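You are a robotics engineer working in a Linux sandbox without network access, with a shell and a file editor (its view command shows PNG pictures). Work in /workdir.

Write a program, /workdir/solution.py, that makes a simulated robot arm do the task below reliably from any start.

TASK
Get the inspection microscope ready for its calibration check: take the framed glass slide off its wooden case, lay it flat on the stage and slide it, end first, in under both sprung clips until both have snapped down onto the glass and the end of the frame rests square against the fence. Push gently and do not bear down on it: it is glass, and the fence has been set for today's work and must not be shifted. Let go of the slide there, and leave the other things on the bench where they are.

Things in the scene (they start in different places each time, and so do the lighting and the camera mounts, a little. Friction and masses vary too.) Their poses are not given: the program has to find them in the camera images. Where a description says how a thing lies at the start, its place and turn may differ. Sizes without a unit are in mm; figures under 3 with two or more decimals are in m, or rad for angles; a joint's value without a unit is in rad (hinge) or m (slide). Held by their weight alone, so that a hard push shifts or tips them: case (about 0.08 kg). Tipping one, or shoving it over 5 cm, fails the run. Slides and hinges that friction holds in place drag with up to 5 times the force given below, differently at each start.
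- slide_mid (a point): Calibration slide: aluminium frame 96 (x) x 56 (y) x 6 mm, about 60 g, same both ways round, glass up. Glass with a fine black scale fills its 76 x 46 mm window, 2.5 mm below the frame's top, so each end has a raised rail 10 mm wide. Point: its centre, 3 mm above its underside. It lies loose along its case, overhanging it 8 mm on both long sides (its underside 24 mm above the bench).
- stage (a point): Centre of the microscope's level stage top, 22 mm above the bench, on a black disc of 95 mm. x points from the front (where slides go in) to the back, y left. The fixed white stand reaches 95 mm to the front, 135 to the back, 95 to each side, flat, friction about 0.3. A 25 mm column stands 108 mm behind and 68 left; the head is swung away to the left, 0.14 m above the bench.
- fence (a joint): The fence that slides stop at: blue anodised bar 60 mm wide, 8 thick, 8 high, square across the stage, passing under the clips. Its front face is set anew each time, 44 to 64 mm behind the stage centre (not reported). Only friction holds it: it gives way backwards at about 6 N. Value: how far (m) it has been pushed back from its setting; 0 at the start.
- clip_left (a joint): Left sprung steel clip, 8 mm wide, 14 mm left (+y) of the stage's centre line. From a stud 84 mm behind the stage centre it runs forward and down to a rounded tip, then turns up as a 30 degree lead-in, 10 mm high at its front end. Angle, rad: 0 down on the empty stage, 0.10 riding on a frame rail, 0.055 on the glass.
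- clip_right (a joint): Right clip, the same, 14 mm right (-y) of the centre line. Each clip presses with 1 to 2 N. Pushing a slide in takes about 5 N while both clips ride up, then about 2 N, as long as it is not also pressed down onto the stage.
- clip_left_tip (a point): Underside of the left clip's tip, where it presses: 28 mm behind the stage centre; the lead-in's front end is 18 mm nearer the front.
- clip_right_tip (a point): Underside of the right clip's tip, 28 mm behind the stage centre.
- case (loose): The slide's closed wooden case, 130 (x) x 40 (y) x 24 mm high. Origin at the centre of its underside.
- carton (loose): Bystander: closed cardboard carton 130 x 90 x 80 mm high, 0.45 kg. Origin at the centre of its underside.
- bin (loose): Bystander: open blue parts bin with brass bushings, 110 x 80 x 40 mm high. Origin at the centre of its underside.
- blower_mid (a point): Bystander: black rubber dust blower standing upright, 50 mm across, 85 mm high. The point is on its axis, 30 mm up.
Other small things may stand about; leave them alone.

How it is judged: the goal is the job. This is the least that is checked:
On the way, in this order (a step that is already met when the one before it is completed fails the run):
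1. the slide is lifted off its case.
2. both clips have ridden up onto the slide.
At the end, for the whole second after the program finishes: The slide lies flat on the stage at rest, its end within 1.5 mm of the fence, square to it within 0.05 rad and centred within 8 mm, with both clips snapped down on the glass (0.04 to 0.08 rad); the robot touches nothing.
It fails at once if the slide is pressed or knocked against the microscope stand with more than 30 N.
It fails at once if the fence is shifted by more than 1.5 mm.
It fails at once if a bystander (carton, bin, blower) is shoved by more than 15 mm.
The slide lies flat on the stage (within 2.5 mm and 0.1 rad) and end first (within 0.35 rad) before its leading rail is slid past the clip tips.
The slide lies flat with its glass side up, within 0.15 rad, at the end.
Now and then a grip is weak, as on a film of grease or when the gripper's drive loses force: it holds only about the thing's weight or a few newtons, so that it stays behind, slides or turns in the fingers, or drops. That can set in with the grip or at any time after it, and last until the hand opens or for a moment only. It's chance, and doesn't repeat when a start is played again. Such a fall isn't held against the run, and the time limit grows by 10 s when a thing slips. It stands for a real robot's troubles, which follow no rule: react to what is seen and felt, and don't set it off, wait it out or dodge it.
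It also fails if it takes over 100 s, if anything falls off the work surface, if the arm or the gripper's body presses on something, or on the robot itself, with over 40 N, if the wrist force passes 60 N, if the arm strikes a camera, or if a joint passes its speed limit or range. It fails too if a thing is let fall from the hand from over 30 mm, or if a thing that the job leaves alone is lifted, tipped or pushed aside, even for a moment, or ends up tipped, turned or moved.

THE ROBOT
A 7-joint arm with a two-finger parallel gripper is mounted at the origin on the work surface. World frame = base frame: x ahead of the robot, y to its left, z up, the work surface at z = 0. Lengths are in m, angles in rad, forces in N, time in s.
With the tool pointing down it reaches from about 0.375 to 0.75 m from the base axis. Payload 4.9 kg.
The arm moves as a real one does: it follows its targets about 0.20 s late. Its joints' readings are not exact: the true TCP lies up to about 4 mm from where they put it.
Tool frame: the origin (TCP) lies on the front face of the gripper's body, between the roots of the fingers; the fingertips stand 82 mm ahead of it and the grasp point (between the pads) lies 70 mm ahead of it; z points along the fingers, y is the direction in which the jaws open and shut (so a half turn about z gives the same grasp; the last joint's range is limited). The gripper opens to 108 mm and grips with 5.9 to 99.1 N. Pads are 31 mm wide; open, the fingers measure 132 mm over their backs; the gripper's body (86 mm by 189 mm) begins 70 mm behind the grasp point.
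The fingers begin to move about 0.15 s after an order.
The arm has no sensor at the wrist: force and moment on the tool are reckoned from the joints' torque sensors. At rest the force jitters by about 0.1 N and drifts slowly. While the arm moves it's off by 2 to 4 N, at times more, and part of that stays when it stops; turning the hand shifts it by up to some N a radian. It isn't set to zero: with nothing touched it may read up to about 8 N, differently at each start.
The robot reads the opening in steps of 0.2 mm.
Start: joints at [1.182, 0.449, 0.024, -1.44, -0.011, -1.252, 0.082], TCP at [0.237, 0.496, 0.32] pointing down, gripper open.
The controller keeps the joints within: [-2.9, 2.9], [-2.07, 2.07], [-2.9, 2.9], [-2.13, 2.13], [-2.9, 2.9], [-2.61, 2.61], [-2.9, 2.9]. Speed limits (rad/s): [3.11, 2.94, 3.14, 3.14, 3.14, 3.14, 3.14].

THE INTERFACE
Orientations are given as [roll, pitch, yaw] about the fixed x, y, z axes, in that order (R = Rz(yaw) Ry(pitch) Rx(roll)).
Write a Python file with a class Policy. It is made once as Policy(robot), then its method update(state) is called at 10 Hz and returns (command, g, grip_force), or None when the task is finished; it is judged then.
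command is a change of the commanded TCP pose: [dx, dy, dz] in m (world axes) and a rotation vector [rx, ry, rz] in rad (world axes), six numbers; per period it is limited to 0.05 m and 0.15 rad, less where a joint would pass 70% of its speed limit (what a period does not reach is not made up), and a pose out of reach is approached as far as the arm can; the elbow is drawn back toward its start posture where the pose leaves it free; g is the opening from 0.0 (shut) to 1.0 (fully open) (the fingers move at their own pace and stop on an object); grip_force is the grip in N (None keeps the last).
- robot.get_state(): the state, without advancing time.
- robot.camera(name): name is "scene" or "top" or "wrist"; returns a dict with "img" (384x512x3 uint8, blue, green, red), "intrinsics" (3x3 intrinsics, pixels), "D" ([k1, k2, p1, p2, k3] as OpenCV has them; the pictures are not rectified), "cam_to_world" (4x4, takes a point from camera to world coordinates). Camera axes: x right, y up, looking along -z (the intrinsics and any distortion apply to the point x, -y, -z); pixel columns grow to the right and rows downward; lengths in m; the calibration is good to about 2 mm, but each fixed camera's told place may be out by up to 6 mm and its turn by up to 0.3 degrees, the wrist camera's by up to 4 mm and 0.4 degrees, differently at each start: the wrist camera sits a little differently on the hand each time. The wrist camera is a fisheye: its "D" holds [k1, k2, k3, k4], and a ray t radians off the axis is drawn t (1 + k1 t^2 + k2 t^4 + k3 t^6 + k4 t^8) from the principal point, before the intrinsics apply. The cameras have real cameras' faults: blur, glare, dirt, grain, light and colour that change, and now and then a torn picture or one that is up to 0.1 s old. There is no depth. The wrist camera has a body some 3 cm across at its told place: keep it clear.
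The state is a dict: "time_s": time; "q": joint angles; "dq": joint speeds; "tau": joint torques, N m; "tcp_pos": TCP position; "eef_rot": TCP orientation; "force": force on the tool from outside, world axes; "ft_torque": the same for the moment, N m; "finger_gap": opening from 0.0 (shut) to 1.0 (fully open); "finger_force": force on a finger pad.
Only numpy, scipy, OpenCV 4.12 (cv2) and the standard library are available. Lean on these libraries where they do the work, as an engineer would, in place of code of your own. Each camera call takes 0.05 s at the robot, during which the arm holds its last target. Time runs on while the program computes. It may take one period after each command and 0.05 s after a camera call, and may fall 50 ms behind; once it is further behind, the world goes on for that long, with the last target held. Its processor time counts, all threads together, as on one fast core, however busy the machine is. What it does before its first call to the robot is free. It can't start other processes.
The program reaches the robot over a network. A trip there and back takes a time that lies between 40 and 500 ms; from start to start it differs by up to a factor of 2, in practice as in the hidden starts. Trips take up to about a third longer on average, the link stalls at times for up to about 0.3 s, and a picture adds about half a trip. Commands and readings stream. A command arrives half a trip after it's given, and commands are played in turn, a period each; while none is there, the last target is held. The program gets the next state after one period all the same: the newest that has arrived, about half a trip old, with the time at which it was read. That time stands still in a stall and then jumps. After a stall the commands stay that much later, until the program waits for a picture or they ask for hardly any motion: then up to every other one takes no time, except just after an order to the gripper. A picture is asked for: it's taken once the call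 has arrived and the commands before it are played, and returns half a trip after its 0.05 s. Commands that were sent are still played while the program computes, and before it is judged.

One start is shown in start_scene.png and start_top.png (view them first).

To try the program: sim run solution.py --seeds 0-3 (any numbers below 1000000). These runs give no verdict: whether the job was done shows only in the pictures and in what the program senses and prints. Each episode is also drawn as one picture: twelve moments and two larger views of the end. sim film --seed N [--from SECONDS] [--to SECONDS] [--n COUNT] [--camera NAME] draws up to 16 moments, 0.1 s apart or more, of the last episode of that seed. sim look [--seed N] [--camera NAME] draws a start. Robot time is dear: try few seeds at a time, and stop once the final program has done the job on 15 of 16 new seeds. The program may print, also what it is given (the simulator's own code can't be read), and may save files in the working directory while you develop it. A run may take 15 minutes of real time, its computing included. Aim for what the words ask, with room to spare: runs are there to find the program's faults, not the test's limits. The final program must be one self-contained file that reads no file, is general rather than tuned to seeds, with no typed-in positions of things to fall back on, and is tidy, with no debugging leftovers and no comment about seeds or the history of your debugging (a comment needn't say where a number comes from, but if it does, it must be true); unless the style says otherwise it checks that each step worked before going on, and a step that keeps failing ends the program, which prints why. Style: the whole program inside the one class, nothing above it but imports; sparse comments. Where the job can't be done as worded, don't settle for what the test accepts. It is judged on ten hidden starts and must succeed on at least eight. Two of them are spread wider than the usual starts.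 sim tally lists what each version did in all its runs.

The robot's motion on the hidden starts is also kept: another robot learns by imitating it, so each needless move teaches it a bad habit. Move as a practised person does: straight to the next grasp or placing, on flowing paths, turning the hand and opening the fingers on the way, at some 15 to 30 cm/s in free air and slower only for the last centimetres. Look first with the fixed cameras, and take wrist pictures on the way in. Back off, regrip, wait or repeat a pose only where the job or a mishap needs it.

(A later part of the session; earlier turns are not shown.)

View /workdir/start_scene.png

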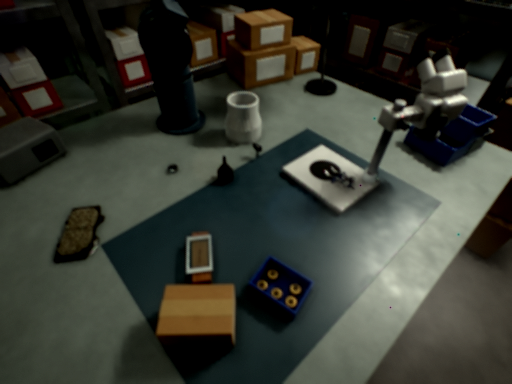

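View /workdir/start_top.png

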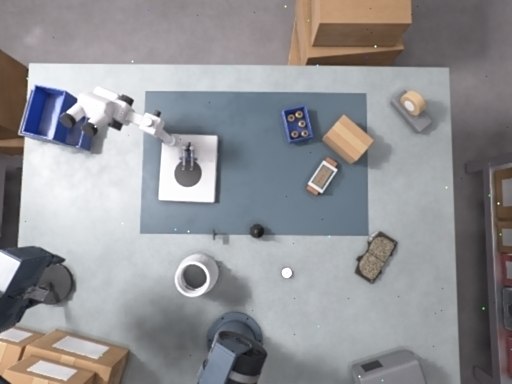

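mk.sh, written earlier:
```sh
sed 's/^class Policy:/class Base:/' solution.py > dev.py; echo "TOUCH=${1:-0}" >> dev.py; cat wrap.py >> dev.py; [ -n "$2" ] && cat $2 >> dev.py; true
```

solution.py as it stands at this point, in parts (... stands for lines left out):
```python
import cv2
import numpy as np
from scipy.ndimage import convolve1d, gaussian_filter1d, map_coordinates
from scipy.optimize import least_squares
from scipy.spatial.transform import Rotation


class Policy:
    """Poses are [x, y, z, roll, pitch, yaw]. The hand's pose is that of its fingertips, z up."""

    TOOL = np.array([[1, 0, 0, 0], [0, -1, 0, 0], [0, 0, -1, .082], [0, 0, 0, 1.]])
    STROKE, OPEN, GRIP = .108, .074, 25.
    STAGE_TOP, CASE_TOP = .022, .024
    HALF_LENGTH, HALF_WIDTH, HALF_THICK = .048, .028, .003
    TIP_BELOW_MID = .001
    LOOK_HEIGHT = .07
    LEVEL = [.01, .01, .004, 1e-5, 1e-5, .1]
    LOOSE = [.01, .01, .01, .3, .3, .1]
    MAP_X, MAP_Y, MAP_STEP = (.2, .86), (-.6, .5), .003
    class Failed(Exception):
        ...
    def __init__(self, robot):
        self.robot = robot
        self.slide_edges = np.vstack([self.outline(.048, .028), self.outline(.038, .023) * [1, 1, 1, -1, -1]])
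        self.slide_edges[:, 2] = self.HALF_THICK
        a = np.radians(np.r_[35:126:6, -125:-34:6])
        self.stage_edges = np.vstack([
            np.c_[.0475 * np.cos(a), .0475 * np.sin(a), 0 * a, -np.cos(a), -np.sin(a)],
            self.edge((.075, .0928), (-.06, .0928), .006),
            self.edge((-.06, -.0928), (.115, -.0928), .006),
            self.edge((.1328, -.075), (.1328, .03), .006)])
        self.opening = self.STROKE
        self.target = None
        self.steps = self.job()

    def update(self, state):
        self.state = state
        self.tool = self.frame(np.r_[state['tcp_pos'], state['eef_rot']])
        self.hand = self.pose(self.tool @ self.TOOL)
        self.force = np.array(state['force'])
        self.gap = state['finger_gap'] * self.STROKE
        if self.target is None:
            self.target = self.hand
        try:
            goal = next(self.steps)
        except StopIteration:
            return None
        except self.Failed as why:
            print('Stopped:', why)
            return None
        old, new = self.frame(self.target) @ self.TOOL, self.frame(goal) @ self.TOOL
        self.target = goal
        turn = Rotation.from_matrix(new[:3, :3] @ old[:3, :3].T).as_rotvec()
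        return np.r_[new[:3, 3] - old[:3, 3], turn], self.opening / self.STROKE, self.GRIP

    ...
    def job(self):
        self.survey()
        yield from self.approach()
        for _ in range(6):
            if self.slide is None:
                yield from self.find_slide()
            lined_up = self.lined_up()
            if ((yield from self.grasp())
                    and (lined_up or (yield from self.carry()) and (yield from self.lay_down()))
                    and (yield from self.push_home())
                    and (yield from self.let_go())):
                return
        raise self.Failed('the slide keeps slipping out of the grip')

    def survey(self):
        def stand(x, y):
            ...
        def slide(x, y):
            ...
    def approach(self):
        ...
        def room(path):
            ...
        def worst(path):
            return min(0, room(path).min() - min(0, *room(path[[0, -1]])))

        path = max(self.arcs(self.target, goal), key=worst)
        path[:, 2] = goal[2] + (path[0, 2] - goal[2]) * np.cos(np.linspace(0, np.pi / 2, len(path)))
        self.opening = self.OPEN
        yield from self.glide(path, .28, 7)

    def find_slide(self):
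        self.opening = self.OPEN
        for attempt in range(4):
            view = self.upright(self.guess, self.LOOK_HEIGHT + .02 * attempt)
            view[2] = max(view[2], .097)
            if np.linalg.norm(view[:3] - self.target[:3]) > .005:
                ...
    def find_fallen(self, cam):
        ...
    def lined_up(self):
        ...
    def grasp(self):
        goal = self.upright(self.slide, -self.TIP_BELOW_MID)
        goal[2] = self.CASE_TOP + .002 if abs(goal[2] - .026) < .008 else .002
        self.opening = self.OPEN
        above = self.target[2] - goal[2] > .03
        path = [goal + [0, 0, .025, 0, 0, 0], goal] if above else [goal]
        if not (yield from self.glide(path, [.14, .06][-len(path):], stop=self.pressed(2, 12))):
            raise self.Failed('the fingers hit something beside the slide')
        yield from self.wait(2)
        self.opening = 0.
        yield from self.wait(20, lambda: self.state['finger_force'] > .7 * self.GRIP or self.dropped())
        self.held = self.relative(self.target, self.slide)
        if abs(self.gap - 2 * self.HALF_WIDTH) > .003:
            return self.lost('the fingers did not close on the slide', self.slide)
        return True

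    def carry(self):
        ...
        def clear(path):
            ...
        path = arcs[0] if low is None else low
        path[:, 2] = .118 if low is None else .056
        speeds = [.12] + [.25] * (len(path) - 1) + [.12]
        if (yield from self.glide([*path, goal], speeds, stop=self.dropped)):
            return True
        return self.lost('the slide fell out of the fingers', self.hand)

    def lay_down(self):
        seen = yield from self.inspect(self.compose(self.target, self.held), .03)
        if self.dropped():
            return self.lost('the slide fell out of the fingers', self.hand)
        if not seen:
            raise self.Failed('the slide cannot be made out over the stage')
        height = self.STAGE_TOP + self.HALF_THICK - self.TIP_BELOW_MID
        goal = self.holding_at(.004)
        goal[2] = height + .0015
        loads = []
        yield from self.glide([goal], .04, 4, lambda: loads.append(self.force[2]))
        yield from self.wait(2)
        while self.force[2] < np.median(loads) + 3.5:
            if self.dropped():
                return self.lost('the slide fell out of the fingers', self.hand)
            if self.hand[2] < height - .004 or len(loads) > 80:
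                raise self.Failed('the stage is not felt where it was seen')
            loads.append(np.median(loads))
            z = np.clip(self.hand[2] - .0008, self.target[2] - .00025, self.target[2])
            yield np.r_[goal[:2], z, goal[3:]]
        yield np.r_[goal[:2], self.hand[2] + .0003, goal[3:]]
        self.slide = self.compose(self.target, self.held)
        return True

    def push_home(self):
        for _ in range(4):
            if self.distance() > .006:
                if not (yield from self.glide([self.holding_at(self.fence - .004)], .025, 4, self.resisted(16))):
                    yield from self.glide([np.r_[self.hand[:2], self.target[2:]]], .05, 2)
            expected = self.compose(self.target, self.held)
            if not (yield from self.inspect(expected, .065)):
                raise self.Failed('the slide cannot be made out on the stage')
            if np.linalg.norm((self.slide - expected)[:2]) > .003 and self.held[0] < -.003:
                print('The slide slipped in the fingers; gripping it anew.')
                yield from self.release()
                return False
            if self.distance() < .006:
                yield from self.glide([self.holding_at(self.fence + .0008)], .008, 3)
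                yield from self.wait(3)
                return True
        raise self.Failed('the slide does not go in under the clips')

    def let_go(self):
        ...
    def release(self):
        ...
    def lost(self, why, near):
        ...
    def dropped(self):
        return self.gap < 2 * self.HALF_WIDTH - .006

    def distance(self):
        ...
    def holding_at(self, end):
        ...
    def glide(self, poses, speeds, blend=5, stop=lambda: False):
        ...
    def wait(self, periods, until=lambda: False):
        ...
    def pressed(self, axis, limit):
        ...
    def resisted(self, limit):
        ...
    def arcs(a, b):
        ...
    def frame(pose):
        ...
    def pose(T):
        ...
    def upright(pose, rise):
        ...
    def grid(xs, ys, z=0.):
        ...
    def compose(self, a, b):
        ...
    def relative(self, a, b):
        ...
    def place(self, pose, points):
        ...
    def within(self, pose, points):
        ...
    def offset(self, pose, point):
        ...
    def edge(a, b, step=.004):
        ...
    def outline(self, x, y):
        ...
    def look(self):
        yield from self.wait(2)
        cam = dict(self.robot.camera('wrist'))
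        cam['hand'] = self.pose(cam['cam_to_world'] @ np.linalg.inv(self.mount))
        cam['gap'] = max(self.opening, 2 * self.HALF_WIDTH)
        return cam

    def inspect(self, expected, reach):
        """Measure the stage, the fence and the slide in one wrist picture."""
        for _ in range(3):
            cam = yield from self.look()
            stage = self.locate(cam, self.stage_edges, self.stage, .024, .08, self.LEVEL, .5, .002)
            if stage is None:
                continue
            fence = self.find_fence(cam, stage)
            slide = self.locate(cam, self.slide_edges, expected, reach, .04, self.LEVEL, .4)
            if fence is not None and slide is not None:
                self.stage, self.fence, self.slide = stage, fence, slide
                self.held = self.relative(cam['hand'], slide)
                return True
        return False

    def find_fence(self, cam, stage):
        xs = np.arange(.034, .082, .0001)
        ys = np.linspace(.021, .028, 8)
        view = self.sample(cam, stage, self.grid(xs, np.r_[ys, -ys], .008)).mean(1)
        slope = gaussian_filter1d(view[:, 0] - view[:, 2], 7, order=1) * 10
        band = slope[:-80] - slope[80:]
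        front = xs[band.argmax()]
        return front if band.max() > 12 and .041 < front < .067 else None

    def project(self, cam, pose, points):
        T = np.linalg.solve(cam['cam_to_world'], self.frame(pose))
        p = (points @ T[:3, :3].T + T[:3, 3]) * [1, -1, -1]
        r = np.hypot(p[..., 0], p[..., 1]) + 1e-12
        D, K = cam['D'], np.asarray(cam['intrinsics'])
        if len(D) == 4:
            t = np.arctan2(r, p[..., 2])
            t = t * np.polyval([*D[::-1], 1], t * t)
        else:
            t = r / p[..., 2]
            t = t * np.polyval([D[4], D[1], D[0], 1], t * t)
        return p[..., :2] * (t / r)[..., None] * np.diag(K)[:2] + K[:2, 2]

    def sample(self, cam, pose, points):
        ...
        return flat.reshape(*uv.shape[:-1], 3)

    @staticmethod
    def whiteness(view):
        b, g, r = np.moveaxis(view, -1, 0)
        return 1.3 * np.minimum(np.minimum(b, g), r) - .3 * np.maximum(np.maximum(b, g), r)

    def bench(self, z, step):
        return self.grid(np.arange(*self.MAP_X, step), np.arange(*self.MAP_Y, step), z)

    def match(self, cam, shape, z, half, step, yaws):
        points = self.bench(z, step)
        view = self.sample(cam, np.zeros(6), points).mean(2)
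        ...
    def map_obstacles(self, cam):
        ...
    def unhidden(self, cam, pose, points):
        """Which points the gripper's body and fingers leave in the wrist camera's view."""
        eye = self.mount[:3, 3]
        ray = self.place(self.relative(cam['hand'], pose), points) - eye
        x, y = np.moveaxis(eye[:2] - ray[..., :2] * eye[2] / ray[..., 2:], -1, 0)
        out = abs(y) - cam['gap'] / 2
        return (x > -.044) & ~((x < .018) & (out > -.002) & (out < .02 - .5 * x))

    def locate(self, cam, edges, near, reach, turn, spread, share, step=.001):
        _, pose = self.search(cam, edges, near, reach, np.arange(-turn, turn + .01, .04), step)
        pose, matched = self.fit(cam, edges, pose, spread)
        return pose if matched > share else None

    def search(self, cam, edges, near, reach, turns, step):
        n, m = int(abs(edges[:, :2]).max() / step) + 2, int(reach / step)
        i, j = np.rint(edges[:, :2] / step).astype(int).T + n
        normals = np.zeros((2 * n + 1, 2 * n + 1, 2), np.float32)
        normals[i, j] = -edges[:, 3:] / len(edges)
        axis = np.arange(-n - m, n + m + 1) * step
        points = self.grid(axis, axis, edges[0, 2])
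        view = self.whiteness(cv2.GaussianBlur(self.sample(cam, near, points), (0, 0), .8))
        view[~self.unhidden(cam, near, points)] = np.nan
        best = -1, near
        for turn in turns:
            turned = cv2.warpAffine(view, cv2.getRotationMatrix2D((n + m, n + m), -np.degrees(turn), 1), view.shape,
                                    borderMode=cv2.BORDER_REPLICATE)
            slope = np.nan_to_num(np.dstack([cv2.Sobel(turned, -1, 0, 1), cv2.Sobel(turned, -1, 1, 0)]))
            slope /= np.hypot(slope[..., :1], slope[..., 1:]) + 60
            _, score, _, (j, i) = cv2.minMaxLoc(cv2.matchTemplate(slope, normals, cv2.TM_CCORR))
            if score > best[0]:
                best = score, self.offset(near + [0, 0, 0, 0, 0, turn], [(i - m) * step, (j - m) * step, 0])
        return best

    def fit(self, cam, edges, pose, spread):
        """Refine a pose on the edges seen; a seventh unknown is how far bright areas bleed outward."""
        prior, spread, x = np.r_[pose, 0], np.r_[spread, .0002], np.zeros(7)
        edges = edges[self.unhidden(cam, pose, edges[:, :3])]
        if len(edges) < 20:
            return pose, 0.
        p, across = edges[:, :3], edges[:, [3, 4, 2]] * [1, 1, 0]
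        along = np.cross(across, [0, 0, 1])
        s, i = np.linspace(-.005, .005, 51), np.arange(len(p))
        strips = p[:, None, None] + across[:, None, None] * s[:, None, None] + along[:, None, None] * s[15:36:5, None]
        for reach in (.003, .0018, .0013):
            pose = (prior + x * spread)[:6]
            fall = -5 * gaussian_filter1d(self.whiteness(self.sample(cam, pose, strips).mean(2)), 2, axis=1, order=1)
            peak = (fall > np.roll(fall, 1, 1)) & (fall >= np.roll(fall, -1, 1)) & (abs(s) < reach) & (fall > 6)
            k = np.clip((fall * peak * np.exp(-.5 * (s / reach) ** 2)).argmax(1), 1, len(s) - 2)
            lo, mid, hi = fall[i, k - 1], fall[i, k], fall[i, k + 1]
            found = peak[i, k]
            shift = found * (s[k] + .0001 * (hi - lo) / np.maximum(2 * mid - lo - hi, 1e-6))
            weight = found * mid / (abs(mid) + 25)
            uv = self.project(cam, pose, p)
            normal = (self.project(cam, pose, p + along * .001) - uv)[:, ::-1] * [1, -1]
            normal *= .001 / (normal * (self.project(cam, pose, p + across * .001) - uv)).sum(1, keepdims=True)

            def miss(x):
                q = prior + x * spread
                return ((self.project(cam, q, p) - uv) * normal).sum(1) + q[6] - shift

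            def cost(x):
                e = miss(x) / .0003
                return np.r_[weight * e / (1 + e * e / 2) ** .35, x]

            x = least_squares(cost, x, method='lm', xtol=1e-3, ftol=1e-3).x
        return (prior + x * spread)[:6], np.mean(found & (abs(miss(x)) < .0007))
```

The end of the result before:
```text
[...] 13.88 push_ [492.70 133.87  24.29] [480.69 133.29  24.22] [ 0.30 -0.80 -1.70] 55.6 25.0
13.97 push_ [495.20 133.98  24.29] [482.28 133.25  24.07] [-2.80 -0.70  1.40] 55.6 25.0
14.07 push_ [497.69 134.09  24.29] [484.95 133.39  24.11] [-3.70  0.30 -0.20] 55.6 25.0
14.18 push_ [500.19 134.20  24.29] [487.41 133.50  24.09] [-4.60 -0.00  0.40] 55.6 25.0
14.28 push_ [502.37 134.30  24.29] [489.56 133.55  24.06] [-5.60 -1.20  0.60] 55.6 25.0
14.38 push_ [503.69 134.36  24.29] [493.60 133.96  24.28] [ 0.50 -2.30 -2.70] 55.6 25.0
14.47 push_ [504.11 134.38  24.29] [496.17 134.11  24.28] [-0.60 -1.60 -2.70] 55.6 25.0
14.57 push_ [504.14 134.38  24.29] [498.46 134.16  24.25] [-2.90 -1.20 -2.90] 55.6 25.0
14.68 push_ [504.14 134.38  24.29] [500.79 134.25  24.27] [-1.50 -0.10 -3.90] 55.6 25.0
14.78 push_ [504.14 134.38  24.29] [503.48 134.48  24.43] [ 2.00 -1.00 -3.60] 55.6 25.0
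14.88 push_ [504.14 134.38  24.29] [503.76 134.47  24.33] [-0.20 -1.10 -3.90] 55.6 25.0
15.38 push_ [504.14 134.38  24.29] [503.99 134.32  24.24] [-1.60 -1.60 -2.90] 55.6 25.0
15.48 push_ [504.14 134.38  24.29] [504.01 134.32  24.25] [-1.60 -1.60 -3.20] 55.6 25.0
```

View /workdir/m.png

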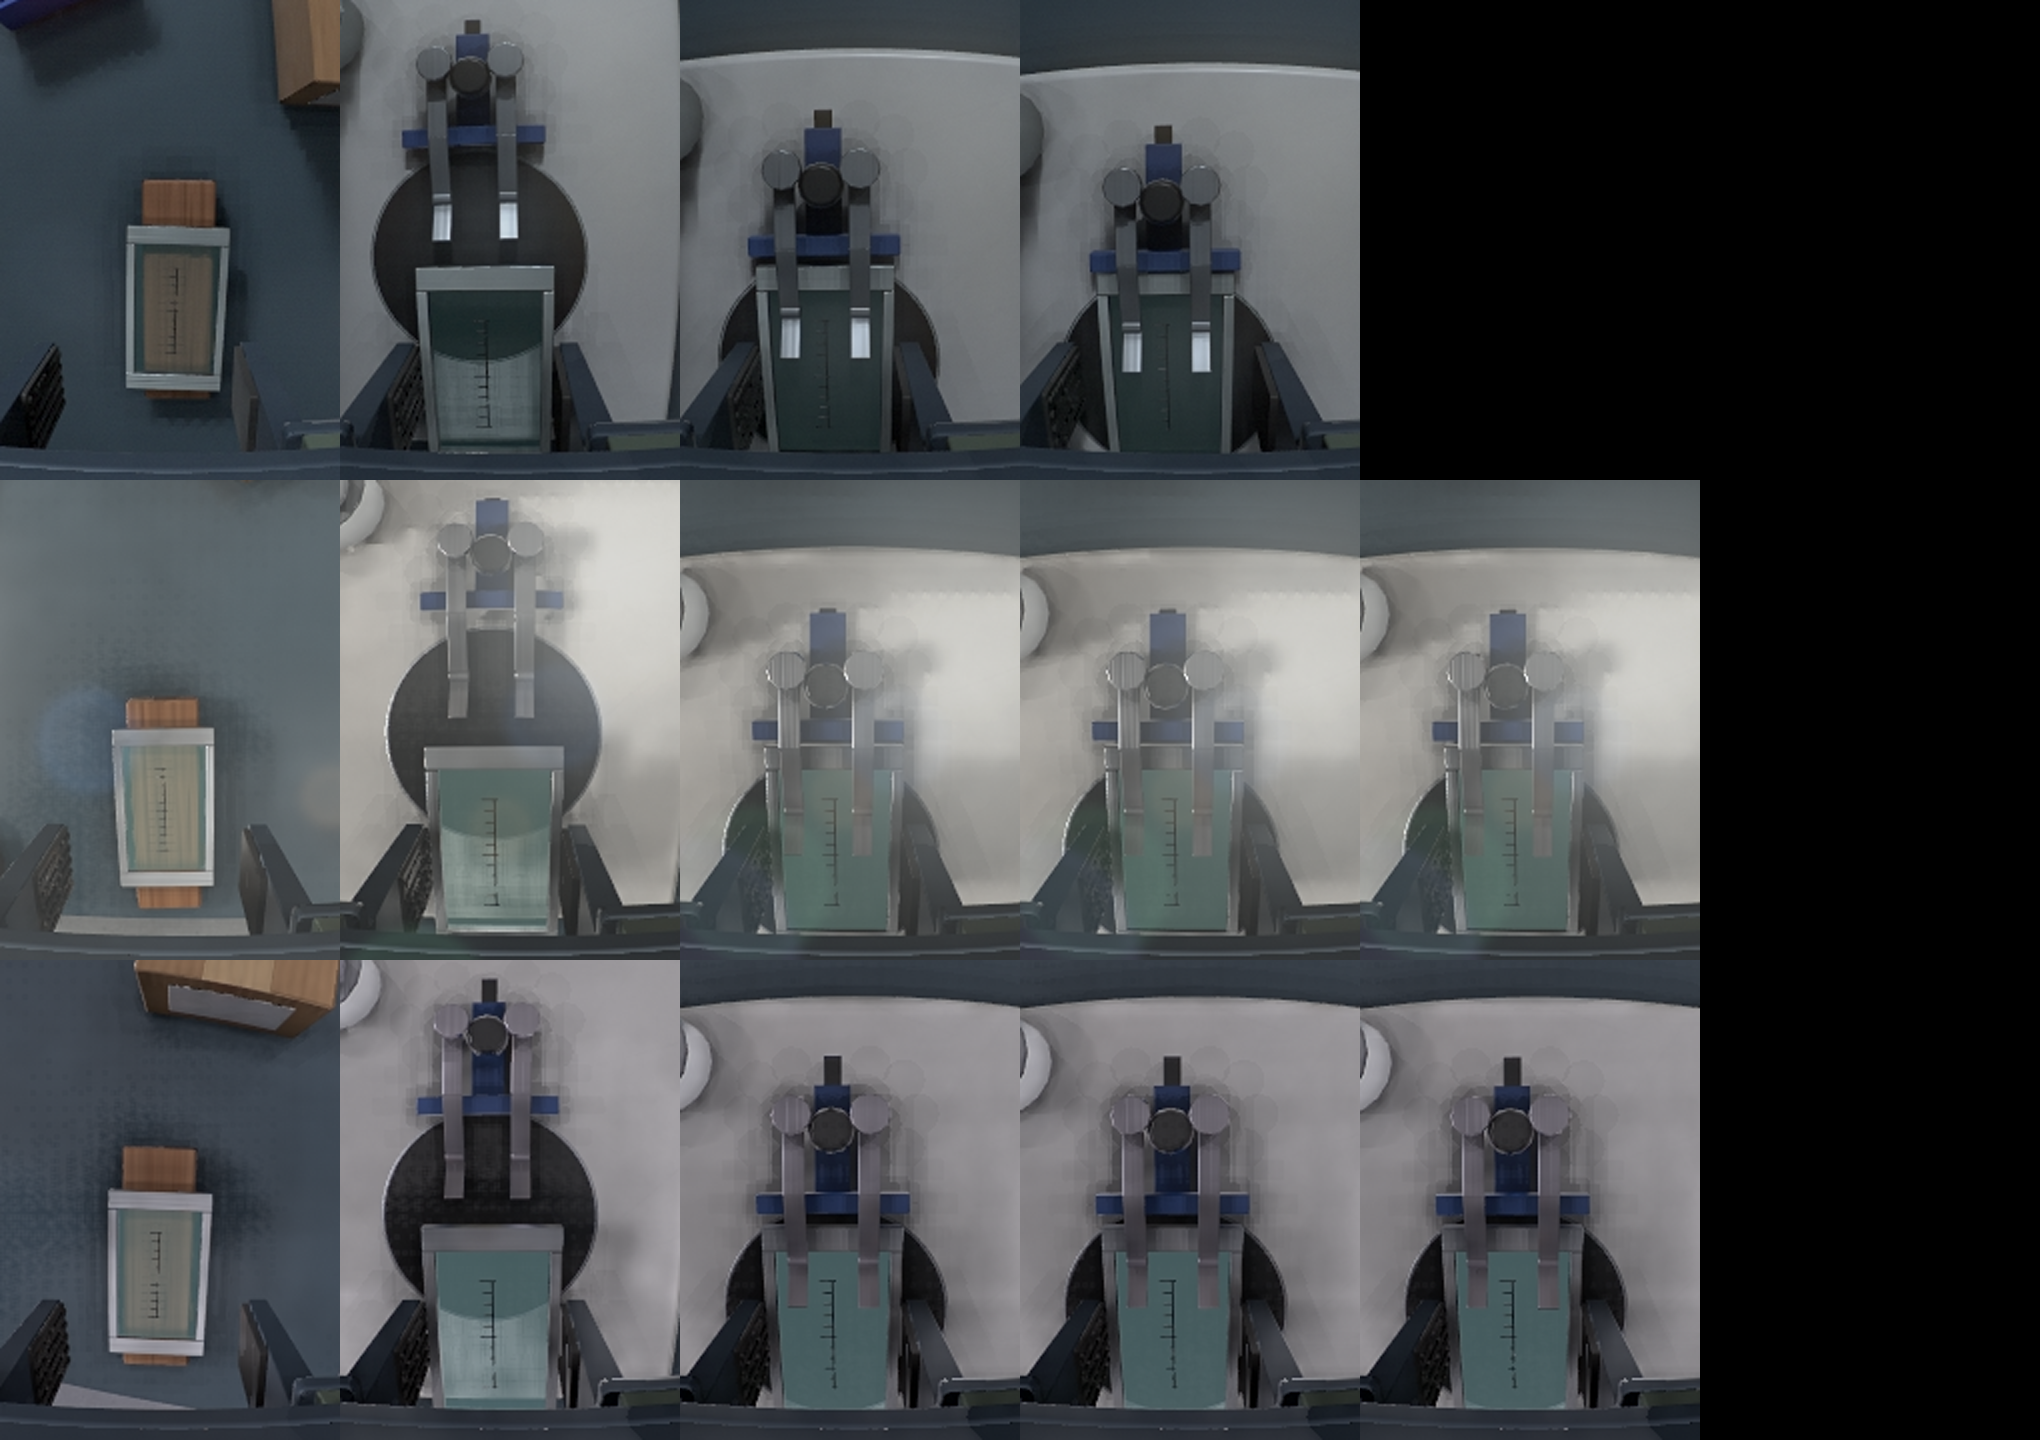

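```bash
cd /workdir; mkdir -p old; mv d/* old/; python3 - <<'E'
s=open('solution.py').read()
def rep(a,b,n=1):
    global s
    assert s.count(a)>=1,a
    s=s.replace(a,b)
def between(a,b,new):
    global s
    i=s.index(a);j=s.index(b,i);s=s[:i]+new+s[j:]
between("        self.slide_edges = np.vstack","        self.opening = self.STROKE",'''        window = self.outline(.038, .023) * [1, 1, 1, -1, -1]
        window[:, 2] = np.where(window[:, 0] > .037, self.HALF_THICK, .0005)
        a = np.radians(np.r_[35:126:6, -125:-34:6])
        stand = np.vstack([
            np.c_[.0475 * np.cos(a), .0475 * np.sin(a), 0 * a, -np.cos(a), -np.sin(a)],
            self.edge((.075, .0928), (-.06, .0928), .006),
            self.edge((-.06, -.0928), (.115, -.0928), .006),
            self.edge((.1335, -.075), (.1335, .03), .006)])
        self.slide_model = np.vstack([self.outline(.048, .028) + [0, 0, self.HALF_THICK, 0, 0], window]), self.whiteness
        self.glass_model = window, self.redness
        self.stage_model = stand, self.whiteness
        self.white = np.ones(3)
        self.grip = self.GRIP
''')
rep("self.opening / self.STROKE, self.GRIP","self.opening / self.STROKE, self.grip")
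rep("STROKE, OPEN, GRIP = .108, .074, 25.","STROKE, OPEN, SHUT = .108, .074, .046\n    GRIP, LIGHT_GRIP = 22., 8.")
rep("self.opening = 0.\n","self.opening, self.grip = self.SHUT, self.GRIP\n")
rep("self.slide_edges","self.slide_model");rep("self.stage_edges","self.stage_model")
rep("2 * self.HALF_WIDTH - .006","2 * self.HALF_WIDTH - .004")
rep("    LOOSE =","    RESTING = [.01, .01, .0003, 1e-5, 1e-5, .1]\n    LOOSE =")
between("    def lay_down","    def push_home",'''    def lay_down(self):
        height = self.STAGE_TOP + self.HALF_THICK - self.TIP_BELOW_MID
        seen = yield from self.inspect(self.compose(self.target, self.held), .03, self.target[2] - height)
        if self.dropped():
            return self.lost('the slide fell out of the fingers', self.hand)
        if not seen:
            raise self.Failed('the slide cannot be made out over the stage')
        goal = self.holding_at(.004)
        goal[2] = height + .0005
        self.grip = self.LIGHT_GRIP
        loads = []
        yield from self.glide([goal], .04, 4, lambda: loads.append(self.force[2]))
        for _ in range(80):
            if self.dropped():
                return self.lost('the slide fell out of the fingers', self.hand)
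            if self.force[2] > np.median(loads) + 3 and self.hand[2] < goal[2] + .001:
                break
            yield np.r_[goal[:2], np.clip(self.hand[2] - .0004, self.target[2] - .0002, self.target[2]), goal[3:]]
        else:
            raise self.Failed('the stage is not felt where it was seen')
        self.grip = self.GRIP
        yield np.r_[goal[:2], self.hand[2] + .0002, goal[3:]]
        self.slide = self.compose(self.target, self.held)
        return True

''')
rep("def inspect(self, expected, reach):","def inspect(self, expected, reach, above=0.):")
rep('''            fence = self.find_fence(cam, stage)
            slide = self.locate(cam, self.slide_model, expected, reach, .04, self.LEVEL, .4)
''','''            beside = self.grid(np.linspace(0, .08, 9), np.array([-.075, -.06, .06, .075]))
            self.white = np.median(self.sample(cam, stage, beside), (0, 1)) + 1
            fence = self.find_fence(cam, stage)
            near = np.r_[expected[:2], stage[2] + self.HALF_THICK + above, 0, 0, expected[5]]
            slide = self.locate(cam, self.glass_model, near, reach, .04, self.RESTING, .4)
''')
between("        slope = gaussian_filter1d(view[:, 0]","    def project",'''        blue = view[:, 0] * self.white[2] / self.white[0] - view[:, 2]
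        slope = gaussian_filter1d(blue, 7, order=1) * 10
        band = slope[:-80] - slope[80:]
        k = band.argmax()
        if band[k] < 8 or not .041 < xs[k] < .067:
            return None
        # The side turned to the camera widens the band, so the other edge is the true one.
        from_behind = self.within(stage, np.asarray(cam['cam_to_world'])[:3, 3])[0] > xs[k] + .004
        edge = slope[k - 10:k + 11] if from_behind else -slope[k + 70:k + 91]
        return xs[k - 10 + edge.argmax()]

''')
rep("    def bench(",'''    def redness(self, view):
        return 3 * (view[..., 2] * float(self.white[1] / self.white[2]) - view[..., 1])

    def bench(''')
rep("def locate(self, cam, edges,","def locate(self, cam, model,");rep("self.search(cam, edges, near","self.search(cam, model, near");rep("self.fit(cam, edges, pose","self.fit(cam, model, pose")
rep("def search(self, cam, edges, near, reach, turns, step):\n","def search(self, cam, model, near, reach, turns, step):\n        edges, shade = model\n")
rep("def fit(self, cam, edges,","def fit(self, cam, model,")
rep("        prior, spread, x =","        edges, shade = model\n        prior, spread, x =")
rep("self.whiteness(cv2.Gauss","shade(cv2.Gauss");rep("(self.whiteness(self.sample","(shade(self.sample")
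open('solution.py','w').write(s)
E
cat > t.py <<'E'
import pickle,cv2,numpy as np,solution,time,glob,sys
np.set_printoptions(suppress=True,linewidth=170,precision=2)
cv2.setNumThreads(1)
class Q(solution.Policy):
    def look(s):
        return s.c
        yield
    def search(s,*a):
        r=super().search(*a);s.txt+=' s%.2f'%r[0];return r
    def fit(s,*a):
        r=super().fit(*a);s.txt+=' f%.2f'%r[1];return r
R=[]
for f in sys.argv[1:]:
    log,pics=pickle.load(open(f,'rb'));P=Q(None);print(f);I=[]
    for c in pics:
        if 't' not in c: continue
        P.c=c;P.mount=c['mount'];P.stage=c['stage'];P.txt=''
        im=cv2.resize(c['img'],None,fx=2.5,fy=2.5,interpolation=cv2.INTER_CUBIC)
        def dr(pose,pts,col):
            for q in P.project(c,pose,pts): cv2.circle(im,tuple(((q+.5)*2.5).astype(int).tolist()),1,col,-1)
        if c['tag']=='find_slide':
            p=P.locate(c,P.slide_model,c['guess'],.024,.16,P.LEVEL,.0);print('  find',P.txt,p*1e3,(p-c['guess'])*1e3);dr(p,P.slide_model[0][:,:3],(0,0,255))
        else:
            ab=c['target'][2]-.024 if c['tag']=='lay_down' else 0
            g=P.inspect(c['hand'],.065 if not ab else .03,ab)
            try: next(g)
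            except StopIteration as e: ok=e.value
            if ok:
                print('  ',c['tag'][:5],P.txt,'fence %.2f gap %.2f'%(P.fence*1e3,P.distance()*1e3),P.held[[0,1,2,5]]*1e3,P.stage[[0,1,2,5]]*1e3)
                dr(P.slide,P.slide_model[0][:,:3],(0,0,255));dr(P.stage,P.stage_model[0][:,:3],(0,255,0));dr(P.stage,P.grid(np.array([P.fence,P.fence+.008]),np.linspace(-.03,.03,13),.008).reshape(-1,3),(0,255,255))
            else: print('  FAIL',P.txt)
        I.append(im[120:720,410:810])
    I=I[:5];I+=[I[0]*0]*(5-len(I));R.append(np.hstack(I))
cv2.imwrite('m.png',np.vstack(R[:3]))
E
OMP_NUM_THREADS=1 python3 t.py old/*
```

View /workdir/m.png

```text
old/18752_5252.pkl
  find  s0.74 f0.88 [ 441.04 -143.05   29.59    0.      0.     22.87] [-4.96 -2.05  2.59  0.    0.   22.87]
   lay_d  s0.78 f0.94 s0.63 f1.00 fence 56.20 gap 55.26 [-0.98 -0.86  0.31  2.8 ] [ 571.87  104.19   22.6  -249.77]
   push_  s0.49 f0.87 s0.54 f0.93 fence 55.80 gap 3.12 [-1.18 -0.87  0.99  3.85] [ 572.69  104.47   21.94 -249.99]
   push_  s0.48 f0.90 s0.54 f0.93 fence 55.90 gap 2.90 [-1.13 -0.86  1.08  2.89] [ 572.62  104.49   21.93 -249.67]
   push_  s0.48 f0.90 s0.54 f0.93 fence 55.80 gap 2.76 [-1.21 -0.85  0.89  3.08] [ 572.63  104.48   21.92 -249.79]
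old/18752_5253.pkl
  find  s0.77 f0.95 [ 453.44 -311.98   31.95    0.     -0.    165.43] [  4.44   3.02   4.95   0.    -0.   -34.57]
   lay_d  s0.82 f1.00 s0.65 f0.81 fence 45.80 gap 44.78 [-1.23 -0.1   2.5  -2.09] [510.31 134.42  24.25  44.13]
   push_  s0.63 f0.91 s0.61 f0.81 fence 45.90 gap 5.00 [-0.22 -0.15  3.01 -2.31] [510.68 134.39  24.27  46.33]
   push_  s0.63 f0.91 s0.61 f0.81 fence 46.00 gap 4.76 [-0.15 -0.14  3.07 -2.4 ] [510.63 134.39  24.28  45.71]
   push_  s0.63 f0.91 s0.61 f0.81 fence 46.00 gap 4.56 [-0.14 -0.15  3.16 -1.81] [510.65 134.39  24.32  45.82]
old/18753_5254.pkl
  find  s0.75 f1.00 [ 483.18 -272.03   29.94    0.     -0.    -29.38] [  7.18  -8.03   2.94   0.    -0.   -29.38]
   lay_d  s0.76 f0.99 s0.28 f0.98 fence 50.40 gap 48.59 [-0.95  2.44  2.05  6.41] [475.63 156.57  23.51 266.76]
   push_  s0.55 f0.91 s0.26 f0.75 fence 50.00 gap 4.72 [-1.02  2.36  1.6   8.69] [476.04 156.87  22.76 266.82]
   let_g  s0.50 f0.91 s0.35 f0.71 fence 49.90 gap 0.33 [-2.95  2.49  1.09  2.35] [476.07 156.93  22.54 266.84]
```

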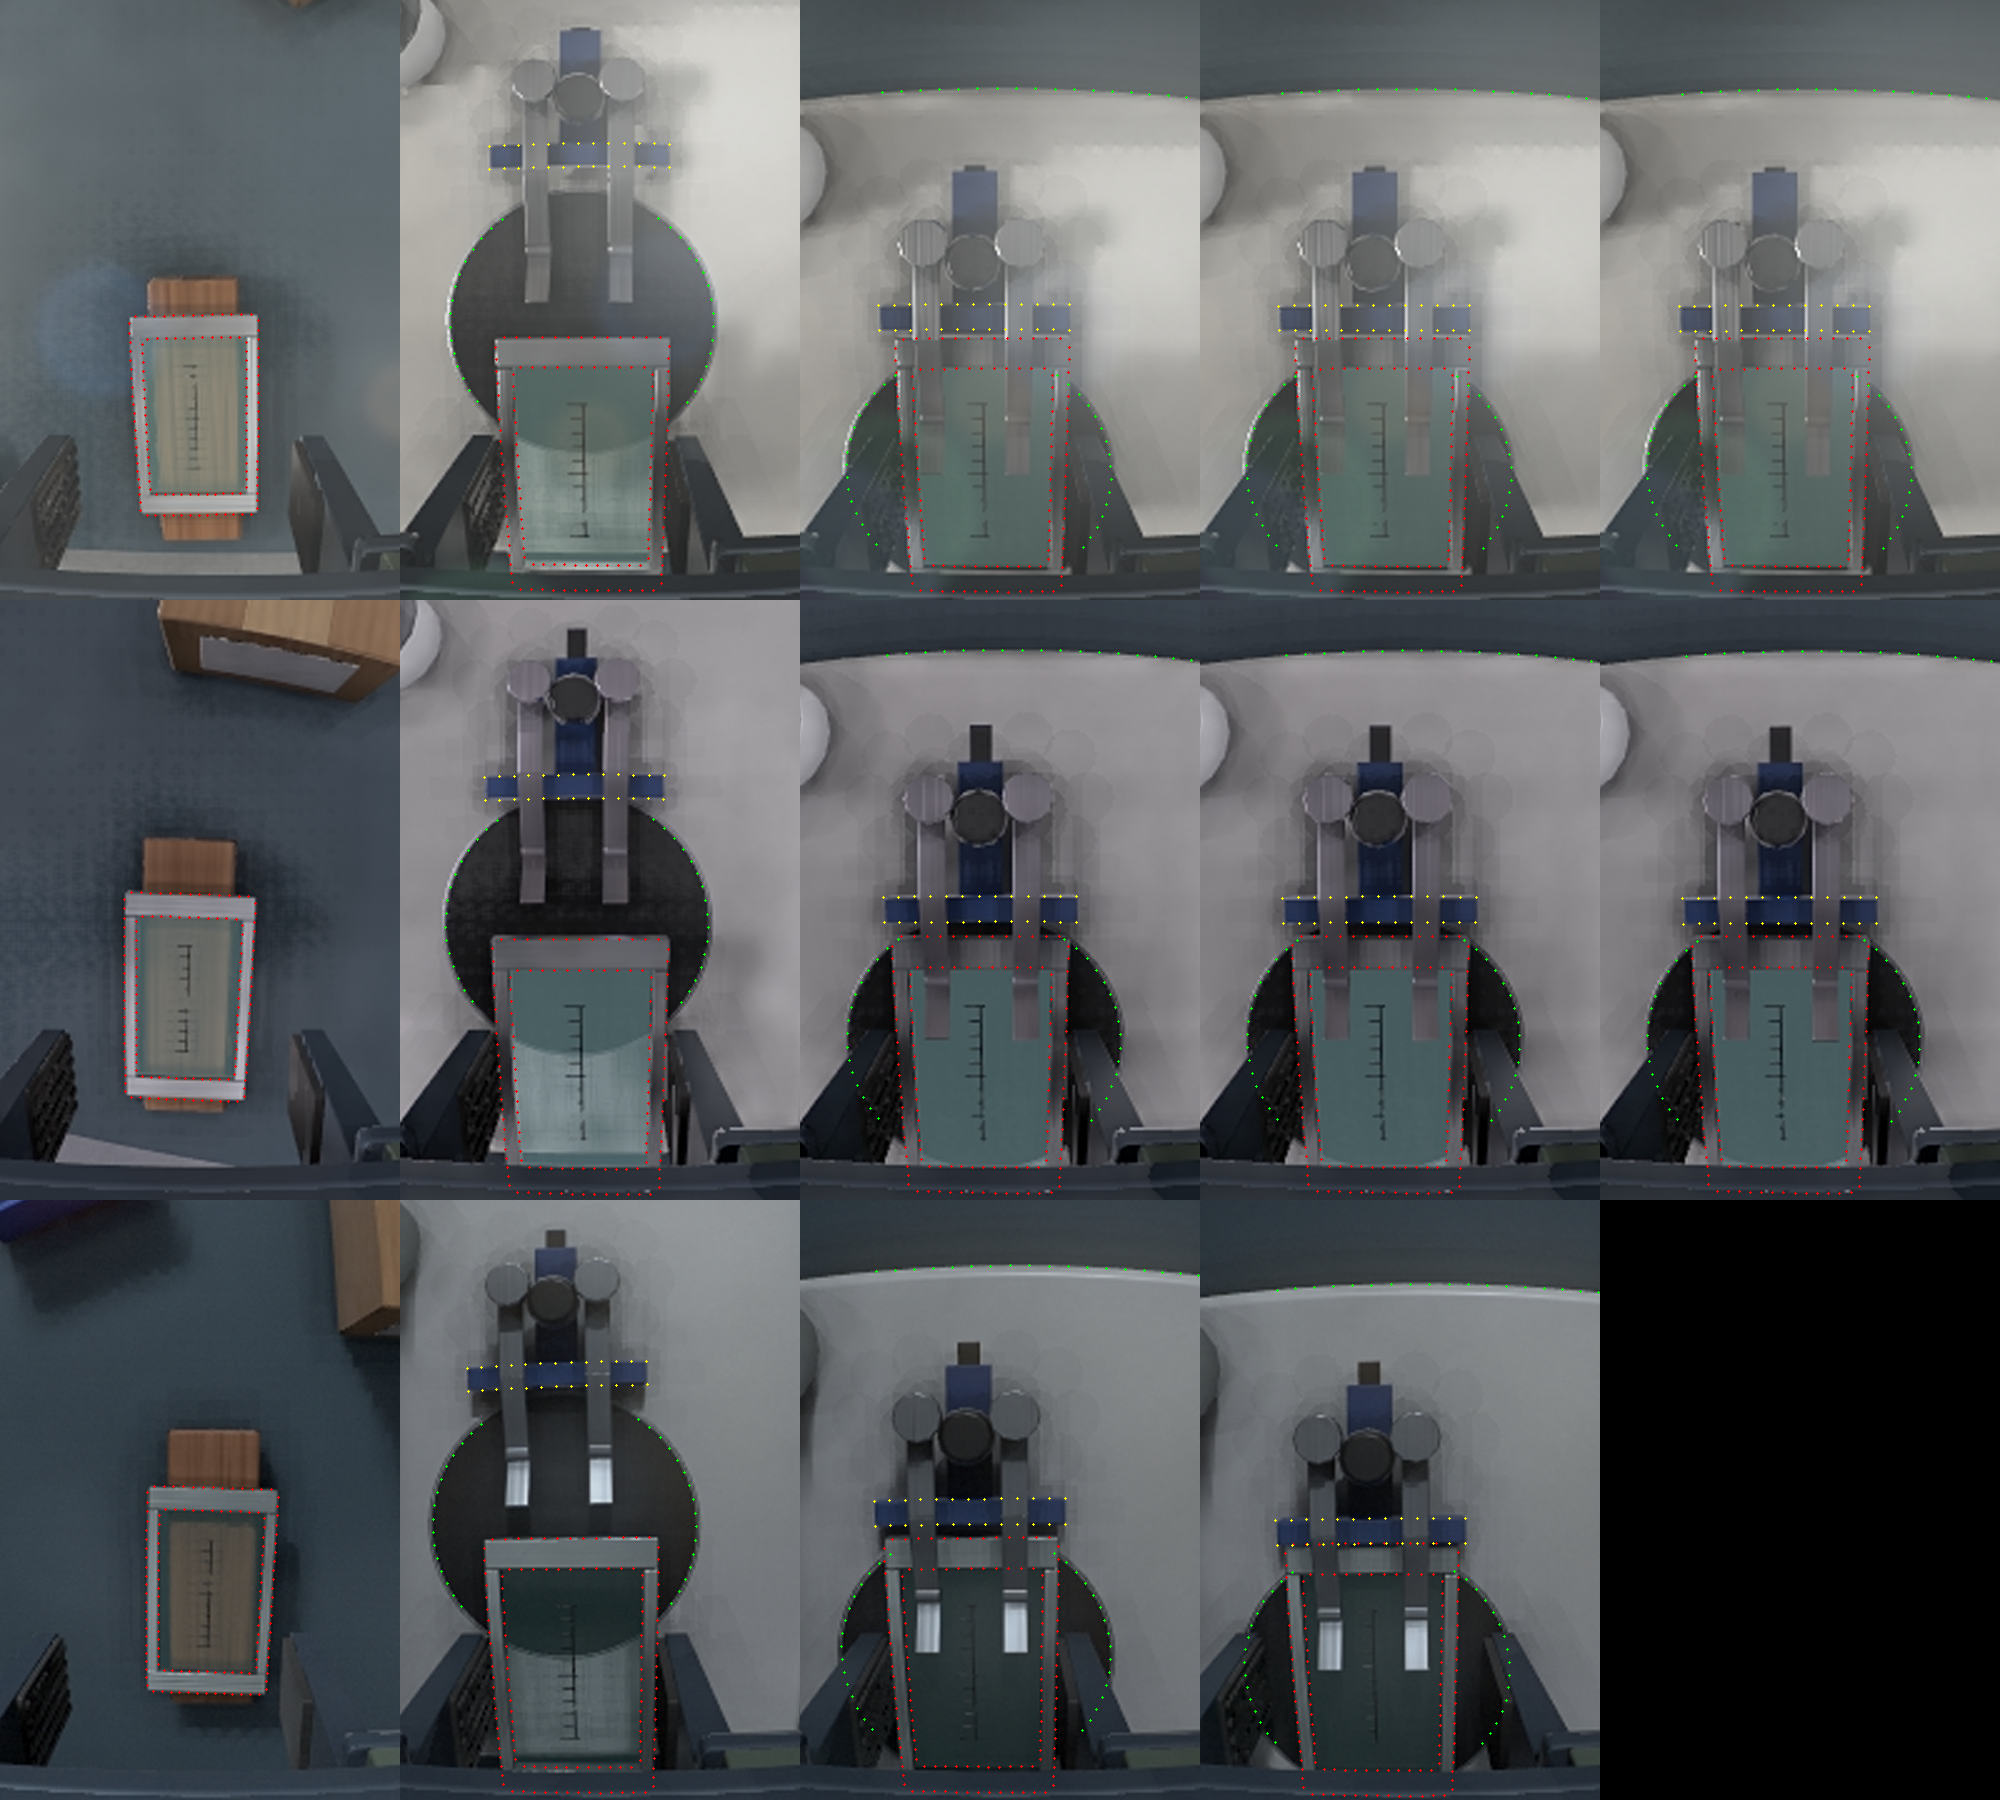

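```bash
cd /workdir; cat > ed.py <<'E'
s=open('solution.py').read()
def rep(a,b):
    global s
    assert s.count(a)>=1,a
    s=s.replace(a,b)
def between(a,b,new):
    global s
    i=s.index(a);j=s.index(b,i);s=s[:i]+new+s[j:]
def save(): open('solution.py','w').write(s)
E
python3 - <<'E'
from ed import *
rep('''        window[:, 2] = np.where(window[:, 0] > .037, self.HALF_THICK, .0005)
''','''        glass = window[window[:, 0] > -.037]
        glass[:, 2] = np.where(glass[:, 0] > .037, self.HALF_THICK, .0005)
''')
rep("np.vstack([self.outline(.048, .028) + [0, 0, self.HALF_THICK, 0, 0], window]), self.w","np.vstack([self.outline(.048, .028), window]) + [0, 0, self.HALF_THICK, 0, 0], self.w")
rep("self.glass_model = window,","self.glass_model = glass,")
rep("return 3 * (view[..., 2] * float(self.white[1] / self.white[2]) - view[..., 1])","return 550 * (view[..., 2] / self.white[2] - view[..., 1] / self.white[1])")
rep("        self.white = np.ones(3)\n","")
save()
E
sh mk.sh 1; sim run dev.py --seeds 2-7 | grep -v drawn
```

```text
seed 2: ran (20.95 s, 0.21 s of it while the program computed)
  peaks (forces smoothed over 0.04 s; joint_speed as a share of its limit): {'wrist_N': 15.07, 'joint_speed': 0.23}
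  printed:
      4.0 find_slide [ 440.94 -143.06   27.49   -0.     -0.     21.57] hand z 101.17
      8.5 lay_down fence 56.2 gap 55.41 held [-1.09 -0.88  0.27 -0.35  1.11  2.29] rel [-47.21  -1.63  18.54  -0.    -0.     2.88] stage z 22.5
      11.6 lay_down [ 529.28  115.07   24.24   -0.35    1.11 -249.83] hand z 23.75
      14.1 push_home fence 55.9 gap 4.16 held [-0.77 -0.94  1.02  0.11 -0.03  2.07] rel [ 3.74 -0.58  3.03 -0.   -0.    0.18] stage z 21.9
      16.3 let_go fence 55.7 gap 0.09 held [-2.63 -1.29  0.8  -0.28  1.06 -0.17] rel [ 7.61 -0.19  3.03 -0.    0.   -1.78] stage z 21.7
      TIP touch at 21.83 5.396594821898571
    d/18924_8237.pkl
seed 3: ran (20.45 s, 0.12 s of it while the program computed)
  peaks (forces smoothed over 0.04 s; joint_speed as a share of its limit): {'wrist_N': 13.74, 'joint_speed': 0.22}
  printed:
      4.5 find_slide [ 453.26 -311.98   30.38    0.     -0.    164.69] hand z 99.23
      9.6 lay_down fence 46.1 gap 44.93 held [-1.18 -0.12  3.03 -0.16 -0.22 -0.55] rel [-46.83  -2.7   21.43  -0.    -0.     3.44] stage z 24.7
      11.9 lay_down [466.26 132.18  27.22  -0.16  -0.22  45.04] hand z 23.99
      14.1 push_home fence 45.9 gap 4.18 held [-0.88 -0.17  3.11  0.13 -0.12  0.44] rel [-6.28 -0.3   3.04 -0.   -0.    0.04] stage z 24.3
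      16.0 let_go fence 45.8 gap 0.37 held [-2.92 -0.34  2.97 -0.14  1.34  0.31] rel [-2.57 -0.13  3.04 -0.    0.    0.47] stage z 24.1
      TIP touch at 21.76 5.830672885338726
    d/18924_8238.pkl
seed 4: ran (19.19 s, 0.36 s of it while the program computed)
  peaks (forces smoothed over 0.04 s; joint_speed as a share of its limit): {'wrist_N': 17.68, 'joint_speed': 0.36}
  printed:
      3.8 find_slide [518.51 -76.33  25.53  -0.    -0.   641.12] hand z 98.58
      8.2 lay_down fence 56.6 gap 51.55 held [-1.08 -0.16 -2.71 -0.51  0.68  2.99] rel [-42.95  -3.85  16.58  -0.    -0.     5.1 ] stage z 19.5
      10.6 lay_down [ 520.27  217.98   21.27   -0.51    0.68 -250.7 ] hand z 23.77
      13.1 push_home fence 56.2 gap 4.17 held [-0.75 -0.17 -1.61  0.17 -0.05  2.7 ] rel [ 4.03 -0.19  3.04 -0.   -0.   -1.4 ] stage z 19.2
      15.0 let_go fence 56.1 gap 0.36 held [-2.56 -0.39 -1.79 -0.29  0.88  1.01] rel [ 7.74 -0.1   3.04 -0.   -0.    0.39] stage z 19.1
      TIP touch at 21.85 8.050237819476086
    d/18923_8240.pkl
seed 5: ran (21.45 s, 0.31 s of it while the program computed)
  peaks (forces smoothed over 0.04 s; joint_speed as a share of its limit): {'wrist_N': 10.97, 'joint_speed': 0.22}
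  printed:
      4.8 find_slide [ 544.12 -343.89   26.4    -0.     -0.   -603.09] hand z 98.41
      9.9 lay_down fence 45.3 gap 46.03 held [-1.09 -1.1  -0.06  0.85  0.09 -4.44] rel [-48.73  -6.19  17.43  -0.     0.   -20.03] stage z 21.4
      12.8 lay_down [ 553.07   66.05   24.16    0.85    0.09 -135.26] hand z 24.00
      14.8 push_home fence 44.9 gap 4.73 held [-1.15 -1.17 -0.36  0.1  -0.62 -4.48] rel [-7.83 -0.47  3.03 -0.    0.   -0.42] stage z 20.7
      16.8 let_go fence 44.9 gap 0.39 held [-3.22 -1.3  -1.1  -0.12  2.06 -4.41] rel [-3.49 -0.14  3.02 -0.    0.    1.33] stage z 20.5
      TIP touch at 21.80 6.383791334826892
    d/18926_8242.pkl
seed 6: ran (21.66 s, 0.17 s of it while the program computed)
  peaks (forces smoothed over 0.04 s; joint_speed as a share of its limit): {'wrist_N': 14.54, 'joint_speed': 0.25}
  printed:
      4.3 find_slide [ 456.47 -221.83   30.58    0.     -0.    341.29] hand z 100.18
      9.0 lay_down fence 64.0 gap 64.95 held [-0.41 -1.26  3.51 -0.3   1.03  9.37] rel [-48.95  -5.19  21.6   -0.    -0.   -11.31] stage z 25.7
      11.9 lay_down [535.03  98.29  27.6   -0.3    1.03 -78.16] hand z 23.86
      14.7 push_home fence 63.3 gap 4.14 held [-0.2  -1.27  4.14  0.08  0.03  9.36] rel [11.16 -0.49  3.02 -0.   -0.   -0.62] stage z 25.2
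      16.8 let_go fence 63.2 gap 0.00 held [-1.95 -1.61  4.05 -0.26  1.52  9.45] rel [15.2  -0.23  3.   -0.    0.    0.44] stage z 25.2
      TIP touch at 21.81 6.852886184790301
    d/18953_9450.pkl
seed 7: ran (21.71 s, 0.16 s of it while the program computed)
  peaks (forces smoothed over 0.04 s; joint_speed as a share of its limit): {'wrist_N': 13.19, 'joint_speed': 0.22}
  printed:
      4.6 find_slide [ 523.12 -310.79   29.32    0.      0.   -224.14] hand z 98.36
      10.1 lay_down fence 50.6 gap 53.85 held [-0.8   0.84  2.24  0.27  0.02  7.48] rel [-51.25  -4.71  20.34  -0.    -0.    20.48] stage z 23.7
      12.9 lay_down [ 478.09  197.02   26.51    0.27    0.02 -164.47] hand z 24.03
      15.2 push_home fence 50.3 gap 4.74 held [-0.9   1.07  2.05  0.14 -0.05  3.49] rel [-2.44  0.26  3.09 -0.   -0.   -5.78] stage z 23.2
      17.3 let_go fence 50.0 gap 0.73 held [-3.49  1.01  1.53 -0.23  1.39  0.33] rel [ 1.27 -0.02  3.1  -0.   -0.   -1.47] stage z 23.0
      TIP touch at 21.82 4.837128756561353
    d/18955_9453.pkl
6 run
```

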